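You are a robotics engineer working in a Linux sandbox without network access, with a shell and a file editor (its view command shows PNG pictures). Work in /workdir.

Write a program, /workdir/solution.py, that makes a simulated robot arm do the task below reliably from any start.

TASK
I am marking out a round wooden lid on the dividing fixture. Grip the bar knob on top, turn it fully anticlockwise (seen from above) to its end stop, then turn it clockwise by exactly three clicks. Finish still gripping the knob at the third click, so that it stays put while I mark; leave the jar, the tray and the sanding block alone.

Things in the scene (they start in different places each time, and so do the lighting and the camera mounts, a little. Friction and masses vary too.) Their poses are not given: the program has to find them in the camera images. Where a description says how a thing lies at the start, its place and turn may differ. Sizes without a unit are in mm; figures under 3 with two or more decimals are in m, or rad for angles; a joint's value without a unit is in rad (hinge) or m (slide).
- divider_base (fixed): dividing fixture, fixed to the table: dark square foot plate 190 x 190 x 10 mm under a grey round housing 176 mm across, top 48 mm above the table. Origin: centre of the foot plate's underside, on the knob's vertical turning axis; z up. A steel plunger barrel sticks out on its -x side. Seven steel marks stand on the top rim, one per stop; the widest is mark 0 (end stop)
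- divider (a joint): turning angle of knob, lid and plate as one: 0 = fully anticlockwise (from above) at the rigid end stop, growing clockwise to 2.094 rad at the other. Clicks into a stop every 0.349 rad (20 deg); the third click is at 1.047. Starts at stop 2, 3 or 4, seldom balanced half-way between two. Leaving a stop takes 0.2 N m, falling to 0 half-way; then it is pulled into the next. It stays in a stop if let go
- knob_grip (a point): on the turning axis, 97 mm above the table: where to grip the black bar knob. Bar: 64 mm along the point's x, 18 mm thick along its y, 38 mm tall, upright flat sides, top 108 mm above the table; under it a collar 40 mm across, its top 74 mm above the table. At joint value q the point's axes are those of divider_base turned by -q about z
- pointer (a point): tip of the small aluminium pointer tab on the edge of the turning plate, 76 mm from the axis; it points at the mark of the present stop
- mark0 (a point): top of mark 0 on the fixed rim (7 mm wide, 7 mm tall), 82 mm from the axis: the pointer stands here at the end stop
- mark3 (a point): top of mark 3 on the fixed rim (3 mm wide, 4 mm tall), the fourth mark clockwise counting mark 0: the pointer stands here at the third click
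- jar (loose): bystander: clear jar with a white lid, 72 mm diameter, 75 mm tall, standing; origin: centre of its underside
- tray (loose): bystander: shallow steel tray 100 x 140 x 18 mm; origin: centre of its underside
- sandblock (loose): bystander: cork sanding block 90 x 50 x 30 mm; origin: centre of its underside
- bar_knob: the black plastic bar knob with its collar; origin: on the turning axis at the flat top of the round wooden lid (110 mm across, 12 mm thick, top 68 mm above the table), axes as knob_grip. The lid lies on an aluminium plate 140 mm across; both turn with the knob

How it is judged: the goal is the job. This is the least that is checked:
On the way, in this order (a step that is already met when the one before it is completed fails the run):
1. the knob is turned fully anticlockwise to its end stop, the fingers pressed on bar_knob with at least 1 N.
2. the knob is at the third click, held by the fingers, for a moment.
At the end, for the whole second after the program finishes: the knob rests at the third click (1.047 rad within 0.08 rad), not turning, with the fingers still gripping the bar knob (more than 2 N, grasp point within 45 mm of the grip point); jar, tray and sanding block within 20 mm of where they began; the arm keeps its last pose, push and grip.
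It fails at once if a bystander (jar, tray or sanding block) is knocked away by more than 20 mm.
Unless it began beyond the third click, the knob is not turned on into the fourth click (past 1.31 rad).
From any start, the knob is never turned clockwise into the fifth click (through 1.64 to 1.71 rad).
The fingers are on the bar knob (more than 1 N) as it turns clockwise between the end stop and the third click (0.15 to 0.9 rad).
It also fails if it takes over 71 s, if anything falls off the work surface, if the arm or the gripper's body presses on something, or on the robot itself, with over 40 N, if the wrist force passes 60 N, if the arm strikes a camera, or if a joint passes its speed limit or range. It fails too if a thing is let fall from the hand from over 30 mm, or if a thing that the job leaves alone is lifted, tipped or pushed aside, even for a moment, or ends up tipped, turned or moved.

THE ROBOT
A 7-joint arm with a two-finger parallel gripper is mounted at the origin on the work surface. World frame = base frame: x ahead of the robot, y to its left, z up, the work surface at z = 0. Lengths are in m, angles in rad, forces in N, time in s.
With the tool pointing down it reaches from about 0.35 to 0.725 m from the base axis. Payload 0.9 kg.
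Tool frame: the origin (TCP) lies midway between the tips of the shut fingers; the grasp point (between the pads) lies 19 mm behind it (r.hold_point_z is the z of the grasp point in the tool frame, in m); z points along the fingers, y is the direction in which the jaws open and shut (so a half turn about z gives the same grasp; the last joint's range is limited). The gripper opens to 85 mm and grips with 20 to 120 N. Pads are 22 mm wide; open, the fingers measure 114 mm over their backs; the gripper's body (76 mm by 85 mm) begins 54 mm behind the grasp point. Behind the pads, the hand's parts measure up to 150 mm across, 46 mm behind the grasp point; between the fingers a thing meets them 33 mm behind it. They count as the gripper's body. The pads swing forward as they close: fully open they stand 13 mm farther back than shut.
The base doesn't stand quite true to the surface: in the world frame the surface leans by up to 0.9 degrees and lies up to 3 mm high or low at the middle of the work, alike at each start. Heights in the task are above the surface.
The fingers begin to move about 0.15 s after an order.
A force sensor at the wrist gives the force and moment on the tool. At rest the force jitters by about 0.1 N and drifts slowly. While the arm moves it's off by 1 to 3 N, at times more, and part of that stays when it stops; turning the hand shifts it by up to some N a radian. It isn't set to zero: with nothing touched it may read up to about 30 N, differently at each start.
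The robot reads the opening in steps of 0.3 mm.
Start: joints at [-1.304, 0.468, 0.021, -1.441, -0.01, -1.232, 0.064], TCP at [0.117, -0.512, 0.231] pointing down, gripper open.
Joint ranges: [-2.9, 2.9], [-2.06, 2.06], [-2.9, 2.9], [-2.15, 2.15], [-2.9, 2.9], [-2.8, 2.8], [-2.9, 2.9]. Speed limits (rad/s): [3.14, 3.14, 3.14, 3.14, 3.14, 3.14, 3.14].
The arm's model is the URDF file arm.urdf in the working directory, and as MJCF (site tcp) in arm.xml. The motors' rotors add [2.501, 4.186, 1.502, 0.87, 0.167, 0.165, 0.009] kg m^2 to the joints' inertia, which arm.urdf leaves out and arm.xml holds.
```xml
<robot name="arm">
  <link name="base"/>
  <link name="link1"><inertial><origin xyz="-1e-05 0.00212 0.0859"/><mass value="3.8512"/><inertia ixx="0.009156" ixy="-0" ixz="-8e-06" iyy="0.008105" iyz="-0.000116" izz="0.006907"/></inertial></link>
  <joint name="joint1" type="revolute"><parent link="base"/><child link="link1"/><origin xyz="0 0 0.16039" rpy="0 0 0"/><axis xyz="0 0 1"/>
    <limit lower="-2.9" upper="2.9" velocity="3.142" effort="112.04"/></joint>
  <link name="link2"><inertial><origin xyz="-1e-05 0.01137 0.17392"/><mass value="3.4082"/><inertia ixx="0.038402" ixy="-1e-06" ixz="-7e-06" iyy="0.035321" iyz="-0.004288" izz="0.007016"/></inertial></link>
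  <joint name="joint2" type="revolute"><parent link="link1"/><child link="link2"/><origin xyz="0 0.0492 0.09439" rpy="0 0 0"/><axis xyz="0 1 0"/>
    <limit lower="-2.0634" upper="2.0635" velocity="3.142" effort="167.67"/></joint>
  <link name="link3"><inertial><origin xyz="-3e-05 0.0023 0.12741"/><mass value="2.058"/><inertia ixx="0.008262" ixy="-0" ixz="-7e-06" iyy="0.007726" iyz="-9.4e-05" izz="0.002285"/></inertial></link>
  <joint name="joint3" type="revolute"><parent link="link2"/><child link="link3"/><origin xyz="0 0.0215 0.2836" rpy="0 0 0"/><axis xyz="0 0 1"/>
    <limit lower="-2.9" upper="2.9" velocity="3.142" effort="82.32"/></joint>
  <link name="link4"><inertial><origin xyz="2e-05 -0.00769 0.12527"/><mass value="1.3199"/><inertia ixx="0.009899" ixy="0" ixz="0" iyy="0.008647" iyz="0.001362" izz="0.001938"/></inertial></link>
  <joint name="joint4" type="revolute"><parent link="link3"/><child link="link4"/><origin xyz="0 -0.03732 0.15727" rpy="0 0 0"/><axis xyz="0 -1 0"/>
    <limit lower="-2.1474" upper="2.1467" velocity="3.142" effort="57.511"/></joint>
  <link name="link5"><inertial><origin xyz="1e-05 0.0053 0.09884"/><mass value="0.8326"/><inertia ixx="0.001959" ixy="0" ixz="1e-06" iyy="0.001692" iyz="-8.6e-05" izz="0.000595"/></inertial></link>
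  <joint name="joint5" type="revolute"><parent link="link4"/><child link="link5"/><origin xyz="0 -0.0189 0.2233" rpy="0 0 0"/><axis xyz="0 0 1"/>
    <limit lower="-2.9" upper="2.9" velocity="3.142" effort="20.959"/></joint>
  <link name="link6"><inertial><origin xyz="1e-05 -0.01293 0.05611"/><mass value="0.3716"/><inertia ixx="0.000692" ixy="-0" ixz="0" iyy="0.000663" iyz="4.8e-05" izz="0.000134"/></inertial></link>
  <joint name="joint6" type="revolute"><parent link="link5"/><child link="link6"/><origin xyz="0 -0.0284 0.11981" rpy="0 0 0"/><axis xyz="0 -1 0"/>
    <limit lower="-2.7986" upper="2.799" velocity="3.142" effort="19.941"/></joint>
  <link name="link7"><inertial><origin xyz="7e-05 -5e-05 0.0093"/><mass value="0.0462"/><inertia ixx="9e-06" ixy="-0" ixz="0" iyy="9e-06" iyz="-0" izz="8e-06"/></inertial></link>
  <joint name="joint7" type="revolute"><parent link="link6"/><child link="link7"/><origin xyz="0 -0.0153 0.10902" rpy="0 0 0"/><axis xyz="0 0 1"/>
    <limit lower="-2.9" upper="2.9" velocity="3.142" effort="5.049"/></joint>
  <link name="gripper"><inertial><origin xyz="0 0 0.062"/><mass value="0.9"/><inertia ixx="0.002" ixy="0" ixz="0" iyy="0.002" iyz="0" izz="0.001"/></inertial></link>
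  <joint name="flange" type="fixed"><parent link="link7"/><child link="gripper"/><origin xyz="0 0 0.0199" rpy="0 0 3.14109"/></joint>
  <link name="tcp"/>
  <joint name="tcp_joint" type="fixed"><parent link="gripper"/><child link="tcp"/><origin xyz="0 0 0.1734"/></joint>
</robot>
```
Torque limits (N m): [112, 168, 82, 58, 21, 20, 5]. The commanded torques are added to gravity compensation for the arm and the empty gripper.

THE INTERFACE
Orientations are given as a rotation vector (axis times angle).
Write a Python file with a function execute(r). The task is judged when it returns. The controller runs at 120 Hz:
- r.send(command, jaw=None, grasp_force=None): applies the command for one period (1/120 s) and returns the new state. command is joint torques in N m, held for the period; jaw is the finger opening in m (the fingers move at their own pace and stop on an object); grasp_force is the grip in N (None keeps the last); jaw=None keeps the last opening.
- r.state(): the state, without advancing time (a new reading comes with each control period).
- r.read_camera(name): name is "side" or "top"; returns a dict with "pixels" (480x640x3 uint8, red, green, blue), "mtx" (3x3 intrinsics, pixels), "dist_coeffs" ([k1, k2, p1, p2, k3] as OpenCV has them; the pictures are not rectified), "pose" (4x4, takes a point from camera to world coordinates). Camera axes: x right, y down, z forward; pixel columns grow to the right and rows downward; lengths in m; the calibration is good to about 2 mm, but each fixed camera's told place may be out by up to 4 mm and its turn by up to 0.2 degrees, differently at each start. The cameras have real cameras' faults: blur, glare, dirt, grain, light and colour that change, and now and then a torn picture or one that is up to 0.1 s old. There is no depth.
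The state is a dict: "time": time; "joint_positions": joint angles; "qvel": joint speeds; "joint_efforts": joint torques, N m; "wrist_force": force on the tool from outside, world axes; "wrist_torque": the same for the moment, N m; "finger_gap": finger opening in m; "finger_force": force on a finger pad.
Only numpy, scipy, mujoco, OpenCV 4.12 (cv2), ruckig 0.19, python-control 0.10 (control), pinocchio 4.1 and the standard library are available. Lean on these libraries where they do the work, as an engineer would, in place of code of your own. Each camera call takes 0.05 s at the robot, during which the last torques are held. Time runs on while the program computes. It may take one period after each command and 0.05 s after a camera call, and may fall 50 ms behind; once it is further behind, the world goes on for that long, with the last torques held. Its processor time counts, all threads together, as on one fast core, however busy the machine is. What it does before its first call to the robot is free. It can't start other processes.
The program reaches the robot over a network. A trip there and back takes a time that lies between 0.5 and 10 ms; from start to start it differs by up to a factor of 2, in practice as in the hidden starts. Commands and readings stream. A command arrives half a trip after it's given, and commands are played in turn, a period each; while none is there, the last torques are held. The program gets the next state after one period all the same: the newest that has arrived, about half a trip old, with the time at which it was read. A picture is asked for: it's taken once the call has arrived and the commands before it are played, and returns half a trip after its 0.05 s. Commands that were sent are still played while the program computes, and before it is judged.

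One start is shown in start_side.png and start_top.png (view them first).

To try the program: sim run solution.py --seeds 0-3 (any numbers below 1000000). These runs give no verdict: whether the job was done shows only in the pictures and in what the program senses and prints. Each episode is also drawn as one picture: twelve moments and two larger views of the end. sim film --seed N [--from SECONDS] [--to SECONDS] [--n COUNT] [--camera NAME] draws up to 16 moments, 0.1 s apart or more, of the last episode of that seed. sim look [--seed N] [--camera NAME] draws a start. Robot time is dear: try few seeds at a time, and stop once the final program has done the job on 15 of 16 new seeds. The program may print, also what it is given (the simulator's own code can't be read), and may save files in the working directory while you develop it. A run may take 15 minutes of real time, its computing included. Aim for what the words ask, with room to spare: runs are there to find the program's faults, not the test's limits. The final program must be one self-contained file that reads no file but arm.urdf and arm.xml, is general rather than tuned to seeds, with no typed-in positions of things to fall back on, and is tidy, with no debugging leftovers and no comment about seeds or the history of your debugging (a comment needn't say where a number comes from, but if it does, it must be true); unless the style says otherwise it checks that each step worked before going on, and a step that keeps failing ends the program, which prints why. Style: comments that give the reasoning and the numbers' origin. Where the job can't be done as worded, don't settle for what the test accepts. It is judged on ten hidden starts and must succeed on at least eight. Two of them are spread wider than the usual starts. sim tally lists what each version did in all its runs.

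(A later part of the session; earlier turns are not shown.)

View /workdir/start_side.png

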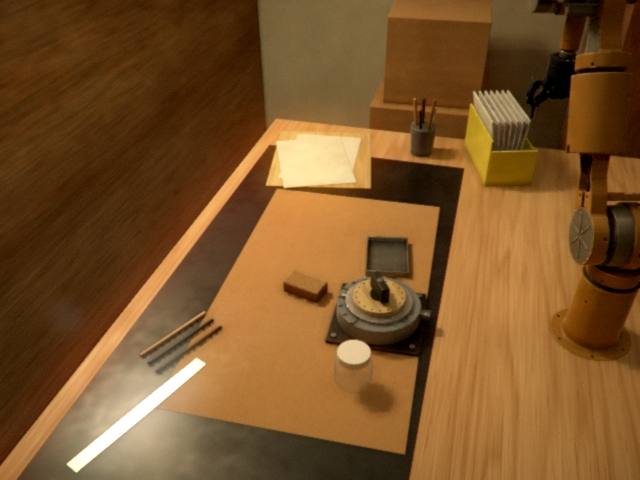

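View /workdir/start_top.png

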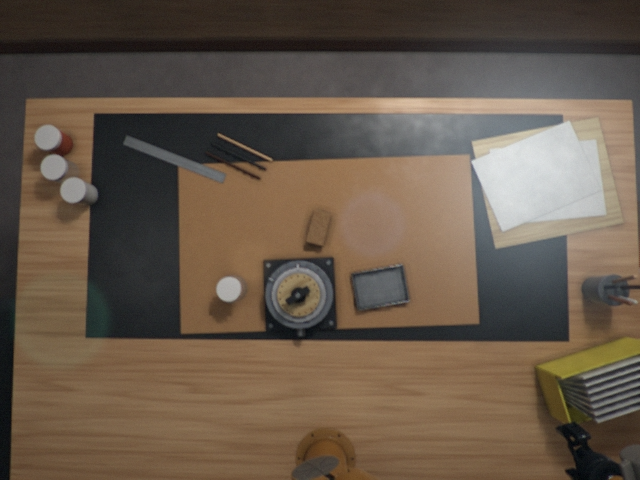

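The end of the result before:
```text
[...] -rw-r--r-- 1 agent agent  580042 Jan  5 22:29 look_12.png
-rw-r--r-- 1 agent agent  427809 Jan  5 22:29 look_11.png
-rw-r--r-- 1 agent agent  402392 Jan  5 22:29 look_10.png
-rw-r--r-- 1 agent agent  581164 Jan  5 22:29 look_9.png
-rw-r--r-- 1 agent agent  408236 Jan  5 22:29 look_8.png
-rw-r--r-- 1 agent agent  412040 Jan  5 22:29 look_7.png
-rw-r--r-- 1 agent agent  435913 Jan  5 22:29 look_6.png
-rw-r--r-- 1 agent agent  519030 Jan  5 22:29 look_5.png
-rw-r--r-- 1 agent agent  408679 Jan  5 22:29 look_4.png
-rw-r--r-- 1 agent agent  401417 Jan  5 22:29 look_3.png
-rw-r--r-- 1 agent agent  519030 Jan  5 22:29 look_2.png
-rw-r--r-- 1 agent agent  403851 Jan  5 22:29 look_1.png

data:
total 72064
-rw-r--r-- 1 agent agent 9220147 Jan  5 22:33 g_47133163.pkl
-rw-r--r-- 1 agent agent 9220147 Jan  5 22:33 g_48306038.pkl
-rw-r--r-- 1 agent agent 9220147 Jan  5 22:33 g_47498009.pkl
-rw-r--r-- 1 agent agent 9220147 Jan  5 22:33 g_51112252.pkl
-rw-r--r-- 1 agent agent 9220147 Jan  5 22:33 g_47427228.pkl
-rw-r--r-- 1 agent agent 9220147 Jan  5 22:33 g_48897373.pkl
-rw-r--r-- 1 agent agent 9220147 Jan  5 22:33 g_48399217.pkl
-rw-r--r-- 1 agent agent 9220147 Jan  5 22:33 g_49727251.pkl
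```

```bash
cd /workdir; i=0; for f in $(ls -tr data/g_*); do mv $f data/s$i.pkl; i=$((i+1)); done
cat > crop.py <<'E'
import pickle,cv2,numpy as np
T=[];S=[]
for i in range(8):
    d=pickle.load(open(f'data/s{i}.pkl','rb'))
    print(i,d['top'][0]['pose'][:3,3],d['side'][0]['pose'][:3,3],[round(f['pixels'].mean()) for f in d['top']])
    T.append(np.median([f['pixels'] for f in d['top']],0)[120:360,160:480,::-1]);S.append(np.median([f['pixels'] for f in d['side']],0)[180:420,160:480,::-1])
M=np.vstack([np.hstack(T[:4]),np.hstack(S[:4]),np.hstack(T[4:]),np.hstack(S[4:])])
cv2.imwrite('m.png',cv2.resize(M,None,fx=1.55,fy=1.55,interpolation=cv2.INTER_CUBIC))
a=cv2.imread('start_top.png')[245:345,250:350];b=cv2.imread('start_side.png')[255:365,325:435]
cv2.imwrite('m2.png',np.hstack([cv2.resize(x,(800,800),interpolation=cv2.INTER_CUBIC) for x in(a,b)]))
E
python crop.py
```

View /workdir/m.png

View /workdir/m2.png

View /workdir/pics/film_8_0.png

```text
0 [0.49727251 0.01434322 1.24885459] [0.28576956 1.05808084 0.88903184] [119, 102, 101, 148, 100]
1 [0.48399218 0.03126675 1.24772601] [0.30192893 1.05335723 0.92462635] [74, 68, 95, 96, 61]
2 [0.48897374 0.00355361 1.22191111] [0.30617982 1.03614367 0.88896902] [104, 104, 81, 104, 110]
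3 [0.47427229 0.01335688 1.2447809 ] [0.30589704 1.05067156 0.90316177] [136, 136, 136, 163, 136]
4 [ 5.11122521e-01 -6.39337700e-04  1.23656176e+00] [0.30732239 1.03482151 0.90063912] [108, 107, 89, 108, 101]
5 [4.74980090e-01 5.41672896e-04 1.24902599e+00] [0.32183157 1.02420801 0.91740187] [103, 97, 123, 106, 105]
6 [0.48306039 0.0258582  1.23600824] [0.2900872  1.04755382 0.90772554] [136, 108, 139, 139, 139]
7 [0.47133164 0.00499716 1.22831509] [0.28850985 1.03075803 0.9084401 ] [105, 104, 104, 132, 104]
[ WARN:0@0.640] global loadsave.cpp:1063 imwrite_ Unsupported depth image for selected encoder is fallbacked to CV_8U.
```

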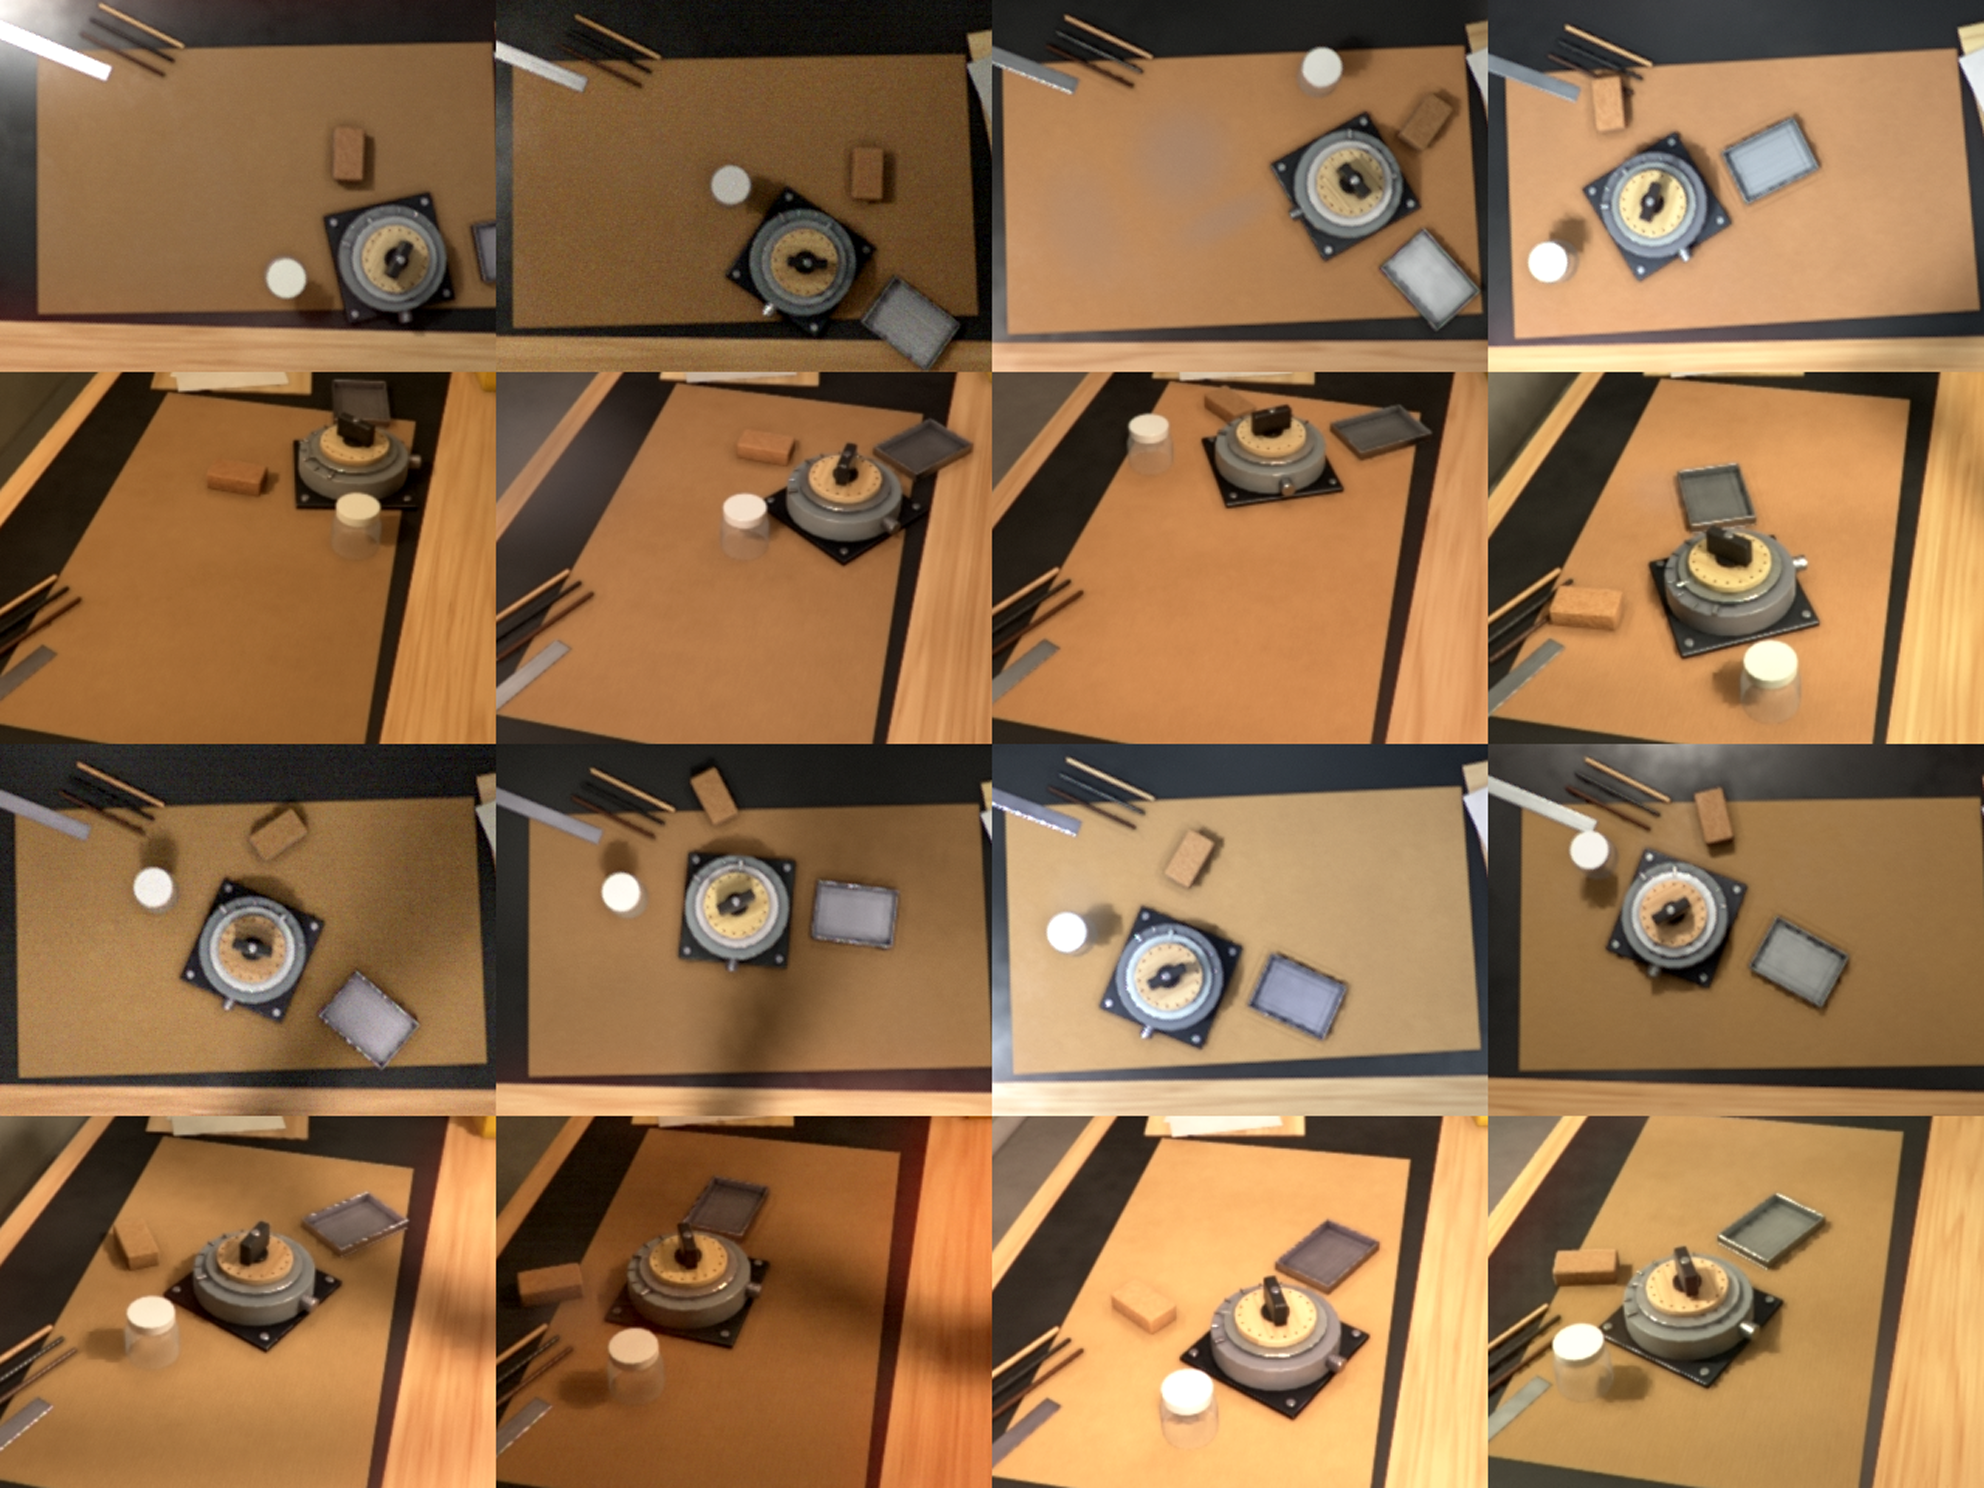

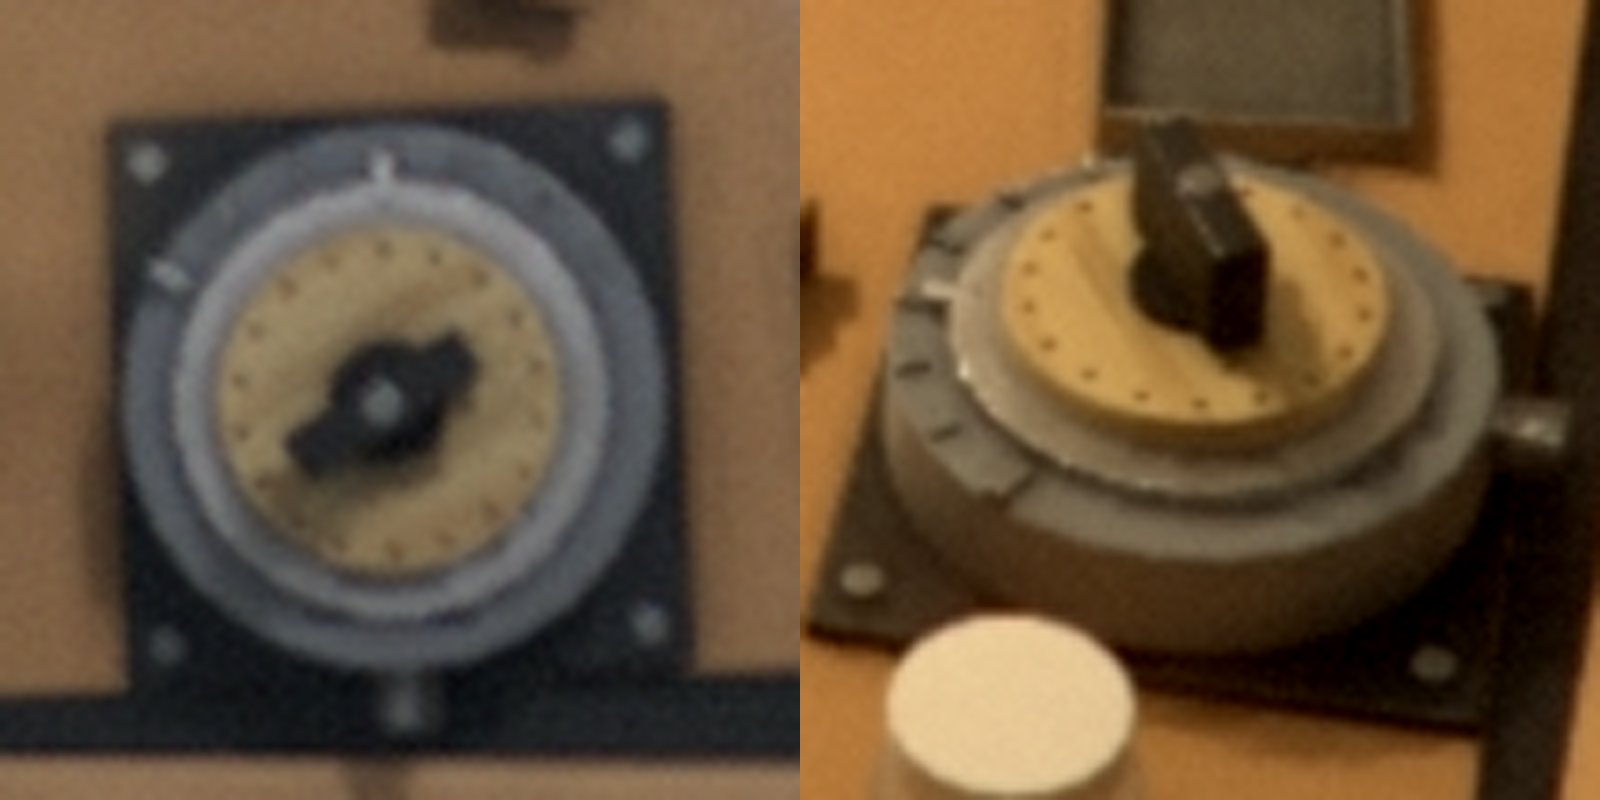

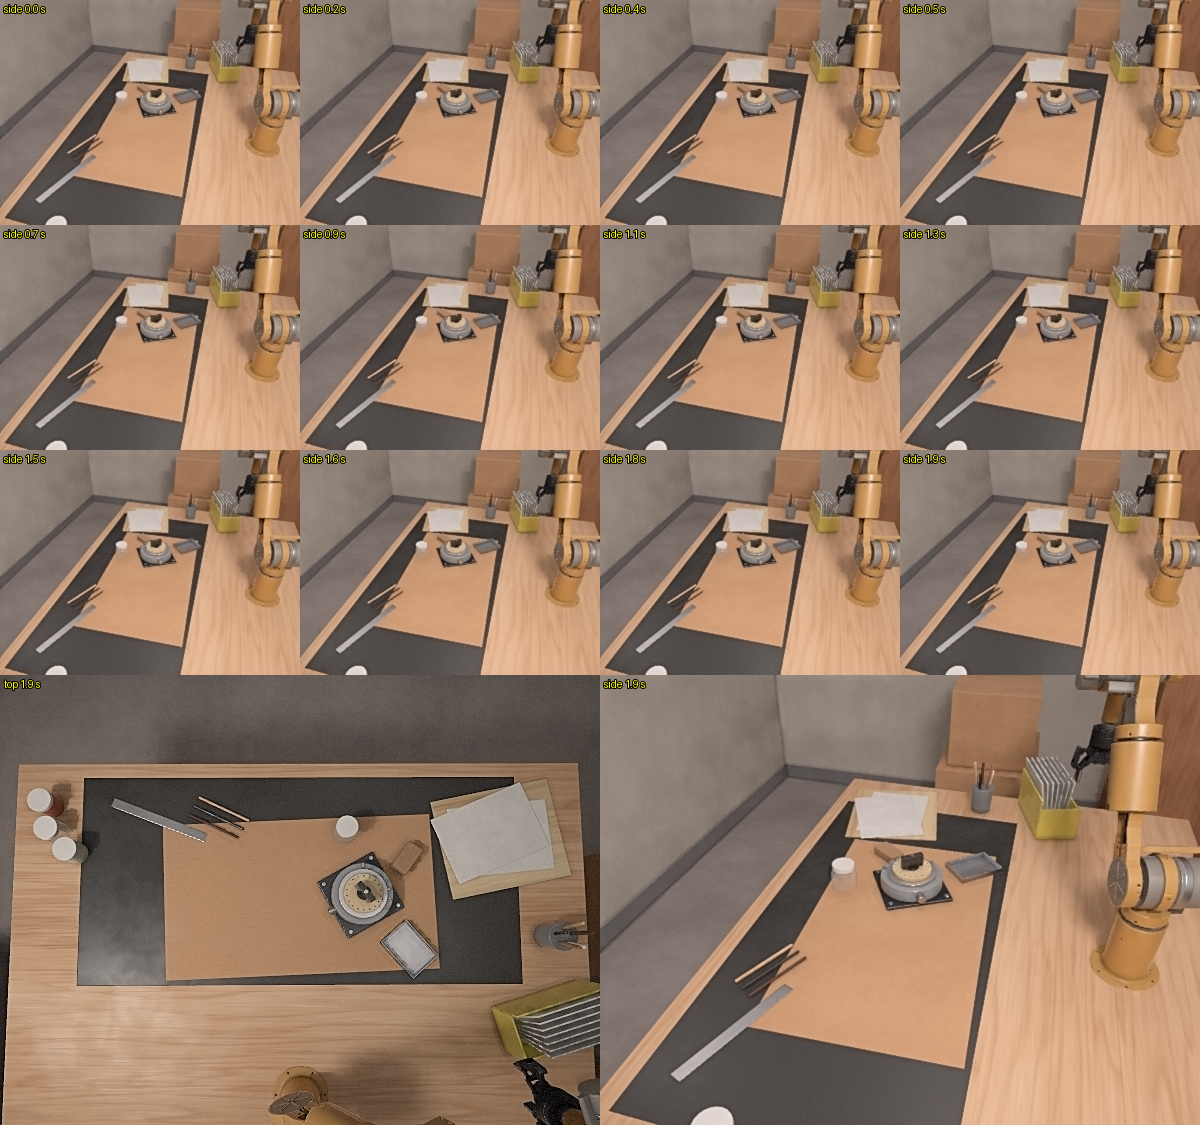

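```bash
cd /workdir; cat > vis.py <<'E'
import cv2
import numpy as np
from scipy.optimize import least_squares
from scipy.special import expit

CLICK = 0.349
FOOT_SIDE, FOOT_TOP = 0.190, 0.010
HOUSING_RADIUS, HOUSING_TOP = 0.088, 0.048
PLATE_RADIUS, PLATE_TOP = 0.070, 0.056
LID_RADIUS, LID_TOP = 0.055, 0.068
COLLAR_RADIUS, COLLAR_TOP = 0.020, 0.074
BAR_LENGTH, BAR_THICKNESS, BAR_TOP = 0.064, 0.018, 0.108
class StepFailed(Exception): pass
#BEGIN
def wrap(angle, period):
    """The equivalent of an angle within half a period of zero."""
    return (angle + period / 2) % period - period / 2


def circle(radius, sides=24):
    turn = np.linspace(0, 2 * np.pi, sides, endpoint=False)
    return radius * np.c_[np.cos(turn), np.sin(turn)]


def rectangle(length, width, yaw):
    corners = np.array([[1, 1], [-1, 1], [-1, -1], [1, -1]]) * [length / 2, width / 2]
    return corners @ np.array([[np.cos(yaw), np.sin(yaw)], [-np.sin(yaw), np.cos(yaw)]])


def prism(outline, *heights):
    return np.vstack([np.c_[outline, np.full(len(outline), z)] for z in heights])


class View:
    """One camera's calibration and a clean picture made from several frames."""

    def __init__(self, frames):
        # Exposure changes from frame to frame, so level it first; the median
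        # then removes torn frames and much of the grain.
        stack = np.array([f["pixels"] for f in frames], np.float32)
        level = stack.mean(axis=(1, 2, 3), keepdims=True) + 1
        self.image = np.median(stack * (np.median(level) / level), axis=0)
        self.mtx = np.array(frames[0]["mtx"], float)
        self.dist = np.array(frames[0]["dist_coeffs"], float)
        pose = np.array(frames[0]["pose"], float)
        self.rotation, self.origin = pose[:3, :3], pose[:3, 3]

    def project(self, points):
        local = (points - self.origin) @ self.rotation
        return cv2.projectPoints(local, np.zeros(3), np.zeros(3), self.mtx, self.dist)[0][:, 0]


def likely_places(views, count=3):
    """Places that look like a dark hub on a wooden disc inside a grey ring, best first."""
    cell = 0.004  # about one and a half pixels
    x, y = np.meshgrid(np.arange(0, 0.85, cell), np.arange(-0.8, 0.8, cell), indexing="ij")
    plane = np.c_[x.ravel(), y.ravel(), np.full(x.size, LID_TOP)]
    half = int(HOUSING_RADIUS / cell)
    radius = np.hypot(*np.mgrid[-half:half + 1, -half:half + 1]) * cell
    hub = radius < COLLAR_RADIUS
    wood = (radius > BAR_LENGTH / 2) & (radius < LID_RADIUS)
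    metal = (radius > LID_RADIUS) & (radius < HOUSING_RADIUS)

    def contrast(channel, high, low, noise):
        """Near 1 where both zones are even and `high` exceeds `low`, whatever the exposure."""
        means, variance = [], noise ** 2
        for zone in (high, low):
            kernel = zone / zone.sum()
            means.append(cv2.filter2D(channel, -1, kernel))
            variance = variance + np.abs(cv2.filter2D(channel ** 2, -1, kernel) - means[-1] ** 2)
        step = np.maximum(means[0] - means[1], 0)
        return step / np.sqrt(step ** 2 + 2 * variance)

    score = np.zeros(x.shape)
    for view in views:
        pixels = view.project(plane).reshape(*x.shape, 2).astype(np.float32)
        flat = np.log(cv2.remap(view.image, pixels, None, cv2.INTER_LINEAR) + 10)
        brightness, warmth = flat.mean(axis=2), flat[..., 0] - flat[..., 2]
        score += contrast(brightness, wood, hub, 0.05) * contrast(warmth, wood, metal, 0.03)
    places = []
    for _ in range(count):
        best = np.unravel_index(score.argmax(), score.shape)
        places.append(np.array([x[best], y[best]]))
        score[np.hypot(x - x[best], y - y[best]) < LID_RADIUS] = -1
    return places


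class FixtureFit:
    """The fixture's solid model, fitted to one view from a rough place.

    Each part is painted in one flat colour that is solved from the picture
    itself, so the fit rests on outlines and not on the light.
    """

    def __init__(self, view, place):
        self.view = view
        self.centre, self.bar_yaw, self.foot_yaw = place, 0.0, 0.0

        # The bar repeats every half turn and the foot every quarter turn.
        self.select(circle(LID_RADIUS), LID_TOP)
        self.bar_yaw = min(np.radians(np.arange(0, 180, 10)),
                           key=lambda yaw: self.cost([*place, yaw, 0]))
        self.select(circle(FOOT_SIDE / np.sqrt(2)), FOOT_TOP)
        self.foot_yaw = min(np.radians(np.arange(0, 90, 10)),
                            key=lambda yaw: self.cost([*place, self.bar_yaw, yaw]))
        whole = self.refine(self.residual, [*place, self.bar_yaw, self.foot_yaw])
        self.centre, self.foot_yaw = whole[:2], whole[3]

        # Finish on the housing's top alone, away from the table's shadows and the bystanders.
        self.select(circle(HOUSING_RADIUS), HOUSING_TOP)
        top = self.refine(lambda p: self.residual([*p, self.foot_yaw]), whole[:3])
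        self.centre, self.bar_yaw = top[:2], top[2]

        # The share of the picture's variance on the turning plate that the model explains.
        self.select(circle(PLATE_RADIUS), PLATE_TOP)
        spread = np.sum((self.colours - self.colours.mean(axis=0)) ** 2) + 1e-6
        self.quality = 1 - self.cost([*top, self.foot_yaw]) / spread

    def select(self, outline, height):
        """Compare only the pixels within a level outline round the present centre."""
        mask = np.zeros(self.view.image.shape[:2], np.uint8)
        corners = self.view.project(prism(outline + self.centre, height))
        corners = np.clip(corners, 0, np.array(mask.shape[::-1]) - 1)
        cv2.fillConvexPoly(mask, np.round(corners).astype(np.int32), 1)
        rows, columns = np.nonzero(mask)
        self.pixels = np.array([columns, rows, np.ones(len(rows))], np.float32)
        # On a log scale, wood in the bar's shadow stays nearer to wood than to the black bar.
        self.colours = np.log(self.view.image[rows, columns] + 10.0).astype(float)

    def coverage(self, points):
        """How much of each selected pixel a convex solid covers, blurred over about a pixel."""
        hull = cv2.convexHull(self.view.project(points).astype(np.float32))[:, 0]
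        edges = np.roll(hull, -1, axis=0) - hull
        inward = np.c_[-edges[:, 1], edges[:, 0]] / np.linalg.norm(edges, axis=1, keepdims=True)
        lines = np.c_[inward, -np.sum(inward * hull, axis=1)]
        return expit(np.clip(2 * (lines @ self.pixels).min(axis=0), -12, 12))

    def residual(self, pose):
        x, y, bar_yaw, foot_yaw = pose

        def solid(outline, *heights):
            return self.coverage(prism(outline + [x, y], *heights))

        front_to_back = [
            solid(circle(0.005, 8), BAR_TOP),  # the bright screw head seen in the pictures
            np.maximum(solid(rectangle(BAR_LENGTH, BAR_THICKNESS, bar_yaw), LID_TOP, BAR_TOP),
                       solid(circle(COLLAR_RADIUS, 12), LID_TOP, COLLAR_TOP)),
            solid(circle(LID_RADIUS), LID_TOP),
            solid(circle(LID_RADIUS), PLATE_TOP, LID_TOP),
            solid(circle(PLATE_RADIUS), PLATE_TOP),
            solid(circle(HOUSING_RADIUS), HOUSING_TOP),
            solid(circle(HOUSING_RADIUS), FOOT_TOP, HOUSING_TOP),
            solid(rectangle(FOOT_SIDE, FOOT_SIDE, foot_yaw), 0, FOOT_TOP),
        ]
        shares, uncovered = [], np.ones(len(self.colours))
        for cover in front_to_back:
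            shares.append(cover * uncovered)
            uncovered = uncovered * (1 - cover)
        shares = np.array(shares + [uncovered])
        paint = np.linalg.solve(shares @ shares.T + 1e-3 * np.eye(len(shares)), shares @ self.colours)
        return (shares.T @ paint - self.colours).ravel()

    def cost(self, pose):
        return np.sum(self.residual(pose) ** 2)

    @staticmethod
    def refine(residual, start):
        # Steps of 0.3 mm and 0.01 rad move the outlines by a tenth of a pixel or so.
        steps = np.array([3e-4, 3e-4, 0.01, 0.01])[:len(start)]

        def jacobian(pose):
            here = residual(pose)
            return np.array([residual(pose + step) - here for step in np.diag(steps)]).T / steps

        return least_squares(residual, start, jacobian, x_scale=steps, loss="soft_l1",
                             f_scale=0.15, ftol=1e-4, max_nfev=12).x
#END
E
cat > tv.py <<'E'
import os; os.environ['OMP_NUM_THREADS']=os.environ['OPENBLAS_NUM_THREADS']='1'
import pickle,time,sys,glob
from vis import *
def tile(f):
    v=f.view;c=v.project(np.array([[*f.centre,.05]]))[0].astype(int)-60;k=2.6
    im=cv2.warpAffine(np.clip(v.image[...,::-1],0,255).astype(np.uint8),np.array([[k,0,-k*c[0]],[0,k,-k*c[1]]]),(312,312),flags=cv2.INTER_CUBIC)
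    for o,z in[(rectangle(.064,.018,f.bar_yaw),.108),(circle(.055),.068),(rectangle(.19,.19,f.foot_yaw),.01)]:
        cv2.polylines(im,[np.round((v.project(prism(o+f.centre,z))-c)*k).astype(np.int32)],True,(0,255,0))
    return im
if __name__=='__main__':
  T=[]
  for i in range(8):
    d=pickle.load(open(f'data/s{i}.pkl','rb'));t=time.process_time()
    V=[View(d['top']),View(d['side'])];P=likely_places(V);t1=time.process_time()
    F=[FixtureFit(v,P[0]) for v in V];t2=time.process_time()
    print(i,P[0].round(3),'t %.2f %.2f'%(t1-t,t2-t1),'false q',[round(FixtureFit(v,p).quality,2) for p in P[1:] for v in V])
    for f in F: print('   ',f.centre.round(4),np.degrees([f.bar_yaw,f.foot_yaw,(f.foot_yaw-f.bar_yaw)%(np.pi/2)]).round(1),round(f.quality,2));T.append(tile(f))
  cv2.imwrite('m.png',np.vstack([np.hstack(T[i*4:i*4+4]) for i in range(4)]))
E
python tv.py
```

View /workdir/m.png

```text
0 [ 0.436 -0.216] t 0.23 0.20 false q [np.float64(0.25), np.float64(0.04), np.float64(0.27), np.float64(0.44)]
    [ 0.4382 -0.2157] [157.1  14.8  37.7] 0.61
    [ 0.4384 -0.2241] [149.   15.5  46.5] 0.88
1 [ 0.452 -0.096] t 0.20 0.20 false q [np.float64(0.05), np.float64(0.42), np.float64(0.2), np.float64(0.41)]
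    [ 0.4498 -0.098 ] [84.7 57.3 62.7] 0.81
    [ 0.4527 -0.0955] [91.4 56.8 55.4] 0.8
2 [ 0.576 -0.176] t 0.20 0.20 false q [np.float64(0.27), np.float64(0.13), np.float64(0.16), np.float64(0.36)]
    [ 0.5762 -0.1774] [41.4 28.8 77.4] 0.75
    [ 0.5706 -0.1754] [51.5 29.  67.5] 0.91
3 [0.544 0.152] t 0.18 0.24 false q [np.float64(0.24), np.float64(0.3), np.float64(0.15), np.float64(0.38)]
    [0.5432 0.1511] [159.   31.2  52.2] 0.75
    [0.5475 0.1457] [152.7  31.6  58.9] 0.84
4 [ 0.548 -0.004] t 0.21 0.28 false q [np.float64(0.47), np.float64(0.31), np.float64(0.22), np.float64(0.13)]
    [ 0.5434 -0.0077] [73.7 67.3 83.6] 0.59
    [ 0.5473 -0.0058] [80.1 67.  76.9] 0.7
5 [0.616 0.036] t 0.19 0.24 false q [np.float64(0.26), np.float64(0.32), np.float64(0.3), np.float64(0.11)]
    [0.617  0.0341] [119.1  -4.7  56.2] 0.71
    [0.62  0.043] [110.4  85.5  65.1] 0.79
6 [0.488 0.124] t 0.19 0.24 false q [np.float64(0.25), np.float64(0.25), np.float64(0.3), np.float64(0.29)]
    [0.4858 0.1233] [116.2  67.1  40.9] 0.72
    [0.4879 0.1216] [113.7  67.5  43.8] 0.85
7 [0.588 0.132] t 0.19 0.26 false q [np.float64(0.11), np.float64(0.46), np.float64(0.31), np.float64(0.27)]
    [0.5916 0.1288] [126.5  71.3  34.8] 0.64
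    [0.5943 0.1328] [117.5  71.2  43.6] 0.68
```

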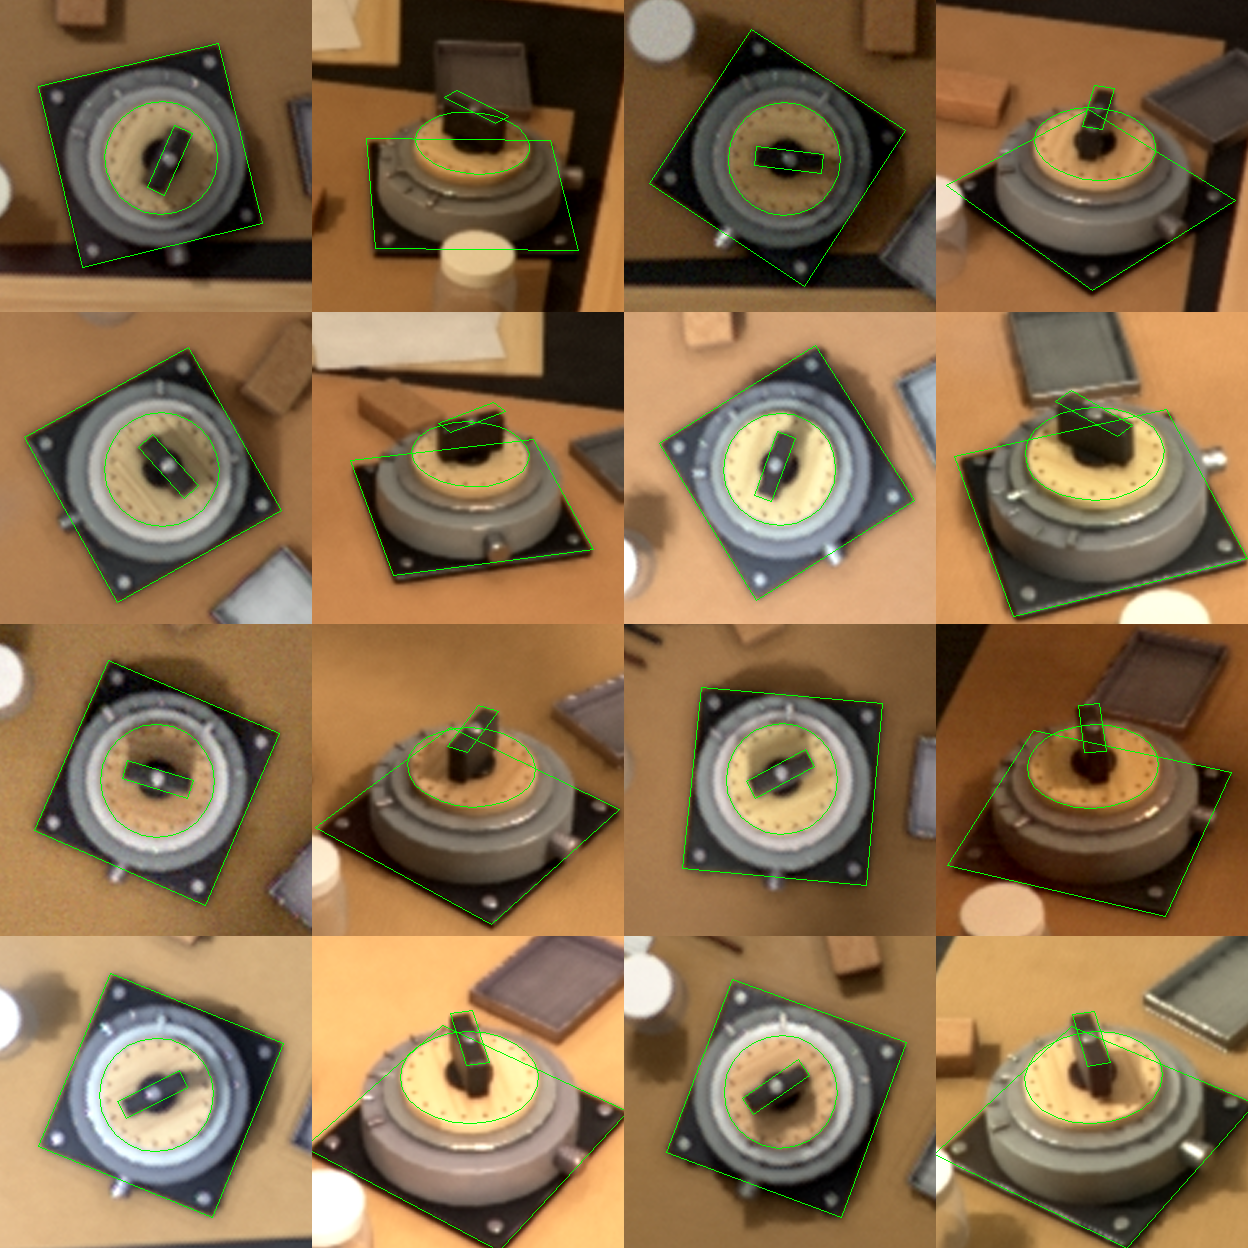

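```bash
cd /workdir; cat > tv2.py <<'E'
from tv import *
R=[]
for i in (2,3,4,7):
    d=pickle.load(open(f'data/s{i}.pkl','rb'))
    V=[View(d['top']),View(d['side'])];P=likely_places(V);row=[]
    for v in V:
        f=FixtureFit(v,P[0]);f.select(circle(.088),.048)
        print([round(f.cost([*f.centre,f.bar_yaw+np.radians(a),f.foot_yaw])) for a in range(-12,13,3)])
        res=f.residual([*f.centre,f.bar_yaw,f.foot_yaw]).reshape(-1,3)
        u,w=f.pixels[:2].astype(int);u=u-u.min();w=w-w.min()
        for c in (f.colours,f.colours+res):
            im=np.zeros((96,96,3));im[w,u]=np.exp(c)-10;row.append(im)
    R.append(np.hstack(row))
cv2.imwrite('m.png',cv2.resize(np.clip(np.vstack(R),0,255).astype(np.uint8)[...,::-1],None,fx=4,fy=4,interpolation=0))
E
python tv2.py
```

View /workdir/m.png

```text
[439, 421, 407, 400, 400, 409, 422, 440, 459]
[297, 280, 266, 257, 254, 265, 291, 332, 391]
[354, 332, 313, 300, 295, 297, 307, 324, 345]
[877, 786, 715, 669, 648, 651, 672, 703, 742]
[661, 653, 647, 642, 640, 639, 641, 645, 650]
[639, 606, 575, 552, 543, 556, 588, 626, 664]
[782, 764, 752, 747, 749, 759, 774, 792, 814]
[658, 615, 585, 564, 557, 562, 579, 605, 632]
```

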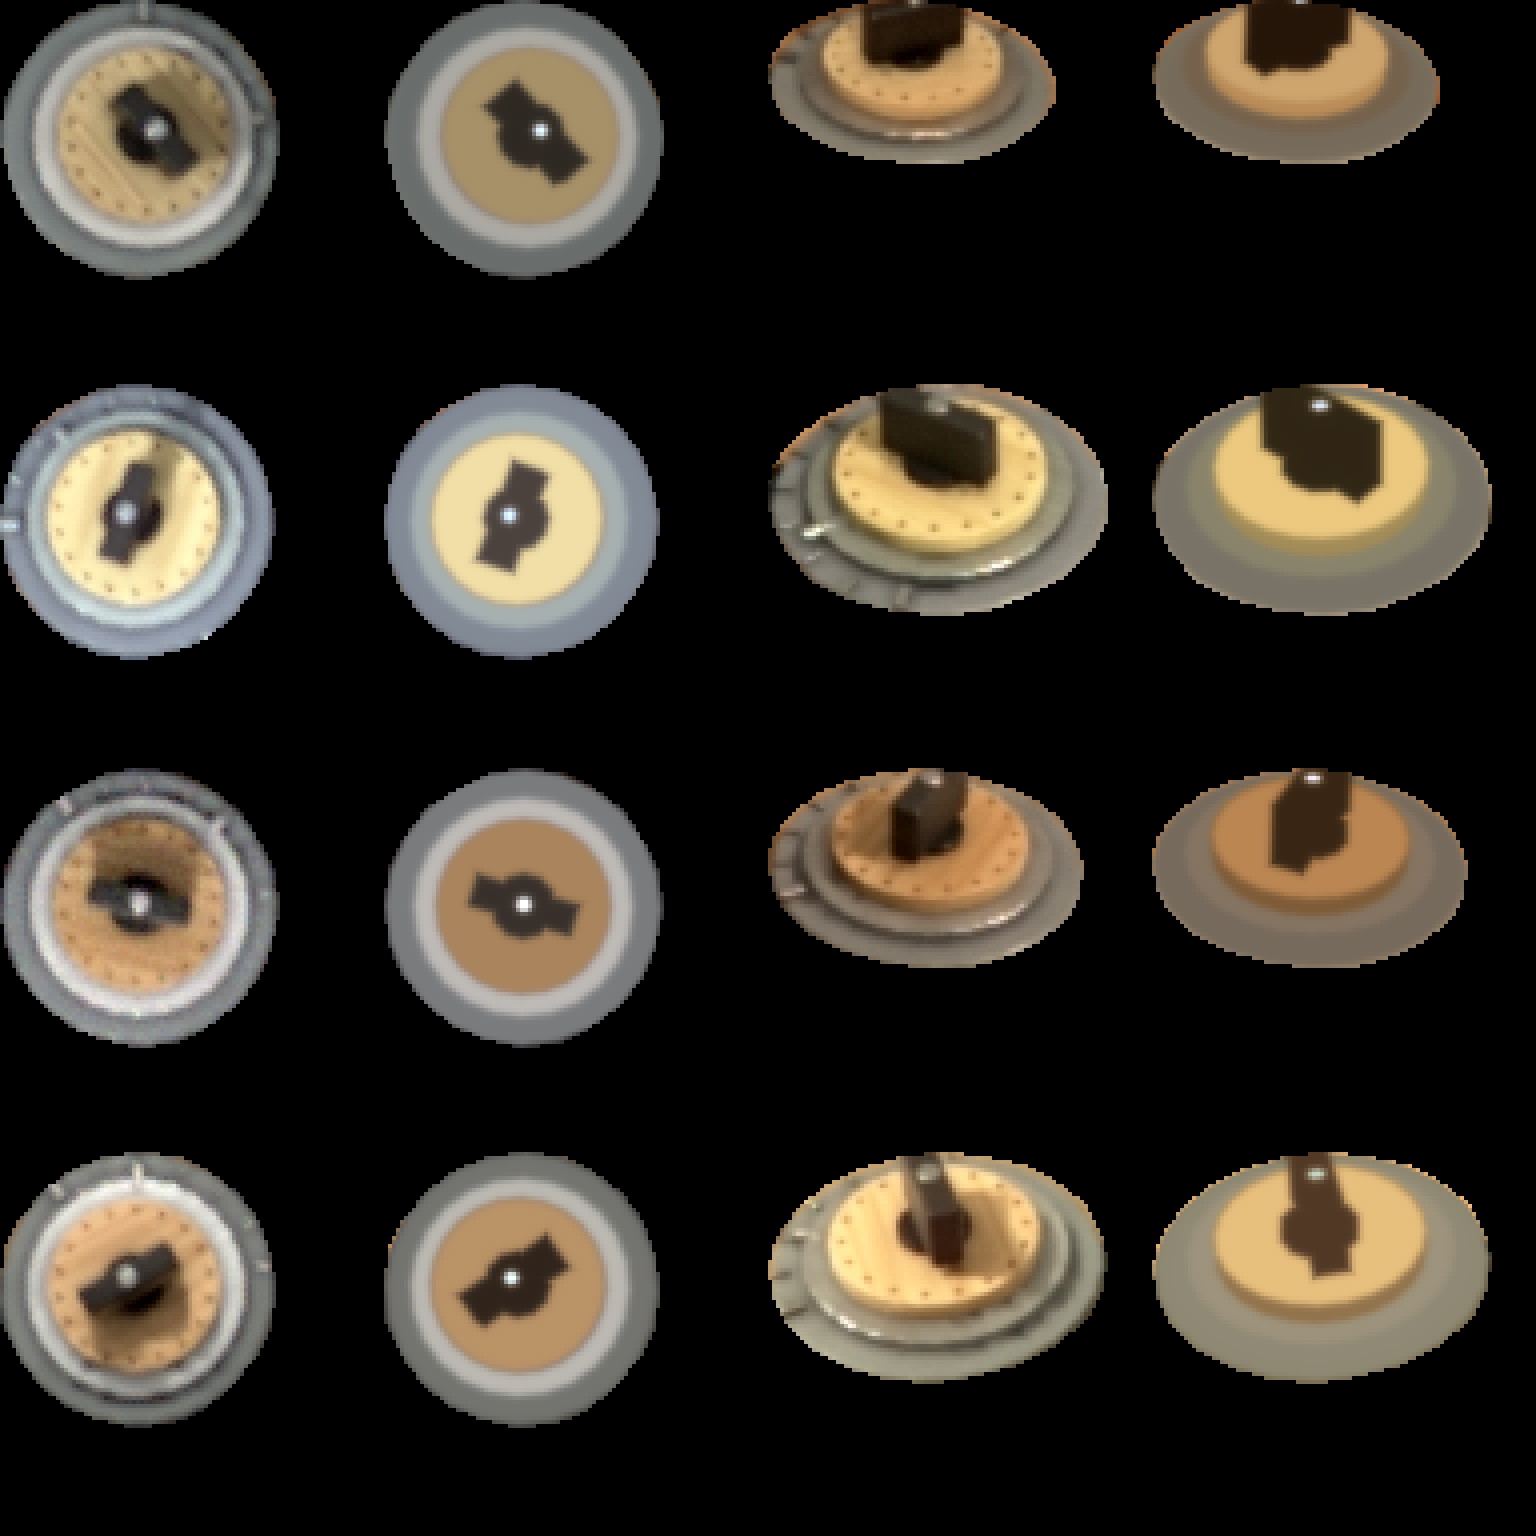

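```bash
cd /workdir; python - <<'E'
s=open('vis.py').read()
s=s.replace("""            np.maximum(solid(rectangle(BAR_LENGTH, BAR_THICKNESS, bar_yaw), LID_TOP, BAR_TOP),
                       solid(circle(COLLAR_RADIUS, 12), LID_TOP, COLLAR_TOP)),
""","""            solid(bar, BAR_TOP),
            solid(bar, BAR_BOTTOM, BAR_TOP),
            solid(circle(COLLAR_RADIUS, 12), LID_TOP, COLLAR_TOP),
""").replace("        front_to_back = [","        bar = rectangle(BAR_LENGTH, BAR_THICKNESS, bar_yaw)\n        front_to_back = [")
s=s.replace("class StepFailed","BAR_BOTTOM=0.070\nOPT=dict(p=1,s=2,k=2,fs=.05)\nclass StepFailed")
s=s.replace("""        # On a log scale, wood in the bar's shadow stays nearer to wood than to the black bar.
        self.colours = np.log(self.view.image[rows, columns] + 10.0).astype(float)
""","""        colours = self.view.image[rows, columns].astype(float)**OPT['p']
        self.colours = colours / (colours.mean() + 1)
        self.patch_index = rows - rows.min(), columns - columns.min()
        self.patch_shape = np.ptp(rows) + 1, np.ptp(columns) + 1, 3
""")
s=s.replace("    def cost(","""    def sharp_residual(self, pose):
        \"\"\"The residual less its local mean: soft shadows and glare drop out, outlines stay.\"\"\"
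        patch = np.zeros(self.patch_shape)
        patch[self.patch_index] = self.residual(pose).reshape(-1, 3)
        return (patch - cv2.GaussianBlur(patch, None, OPT['s']))[self.patch_index].ravel()

    def cost(""").replace("lambda p: self.residual(","lambda p: self.sharp_residual(").replace("f_scale=0.15","f_scale=OPT['fs']").replace("2 * (lines","OPT['k'] * (lines")
open('vis.py','w').write(s)
E
cat > tv3.py <<'E'
from tv import *
D=[]
for i in range(8):
    d=pickle.load(open(f'data/s{i}.pkl','rb'));V=[View(d['top']),View(d['side'])];D.append((V,likely_places(V)[0]))
tr=np.array([40,60,80,60,80,60,40,40])
for p in(.5,1):
  for s in (1.2,2,4):
    for k in (2,):
      OPT.update(p=p,s=s,k=k)
      F=[[FixtureFit(v,P) for v in V] for V,P in D]
      e=np.array([[np.degrees((f.foot_yaw-f.bar_yaw)%(np.pi/2)) for f in r] for r in F]).T-tr
      print(OPT,'\n',e.round(1),np.min([[f.quality for f in r] for r in F],0).round(2))
E
python tv3.py
```

```text
{'p': 0.5, 's': 1.2, 'k': 2, 'fs': 0.05} 
 [[ -2.    2.7  -1.7  -7.7   0.1  -0.6   0.9  -4. ]
 [  9.9  -6.1 -12.7  -1.1  -4.6   5.9   4.1   3.3]] [0.61 0.65]
{'p': 0.5, 's': 2, 'k': 2, 'fs': 0.05} 
 [[ -1.7   2.6  -1.1  -7.8   0.8  -0.8   1.3  -2.8]
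 [  9.5  -7.6 -11.8  -2.   -4.4   6.5   4.1   3.8]] [0.61 0.65]
{'p': 0.5, 's': 4, 'k': 2, 'fs': 0.05} 
 [[ -1.    2.4  -0.6  -7.8   1.8  -1.1   1.3  -2.1]
 [  8.4  -6.4 -11.5  -2.4  -4.3   6.4   4.4   4.5]] [0.62 0.66]
{'p': 1, 's': 1.2, 'k': 2, 'fs': 0.05} 
 [[ -1.3   2.2  -1.9  -8.2   2.9  -0.7   1.2  -3.5]
 [  8.6  -4.5 -10.4  -2.3  -3.7   6.8   3.6   2.9]] [0.55 0.63]
{'p': 1, 's': 2, 'k': 2, 'fs': 0.05} 
 [[-1.3  2.2 -1.  -8.4  2.6 -0.8  1.4 -2. ]
 [ 8.6 -5.5 -9.7 -3.  -3.6  6.9  3.6  3.1]] [0.55 0.64]
{'p': 1, 's': 4, 'k': 2, 'fs': 0.05} 
 [[-1.   2.3 -0.4 -8.5  3.  -1.   1.4 -1.3]
 [ 6.3 -4.9 -9.  -4.1 -3.5  6.8  3.9  3.6]] [0.55 0.64]
```

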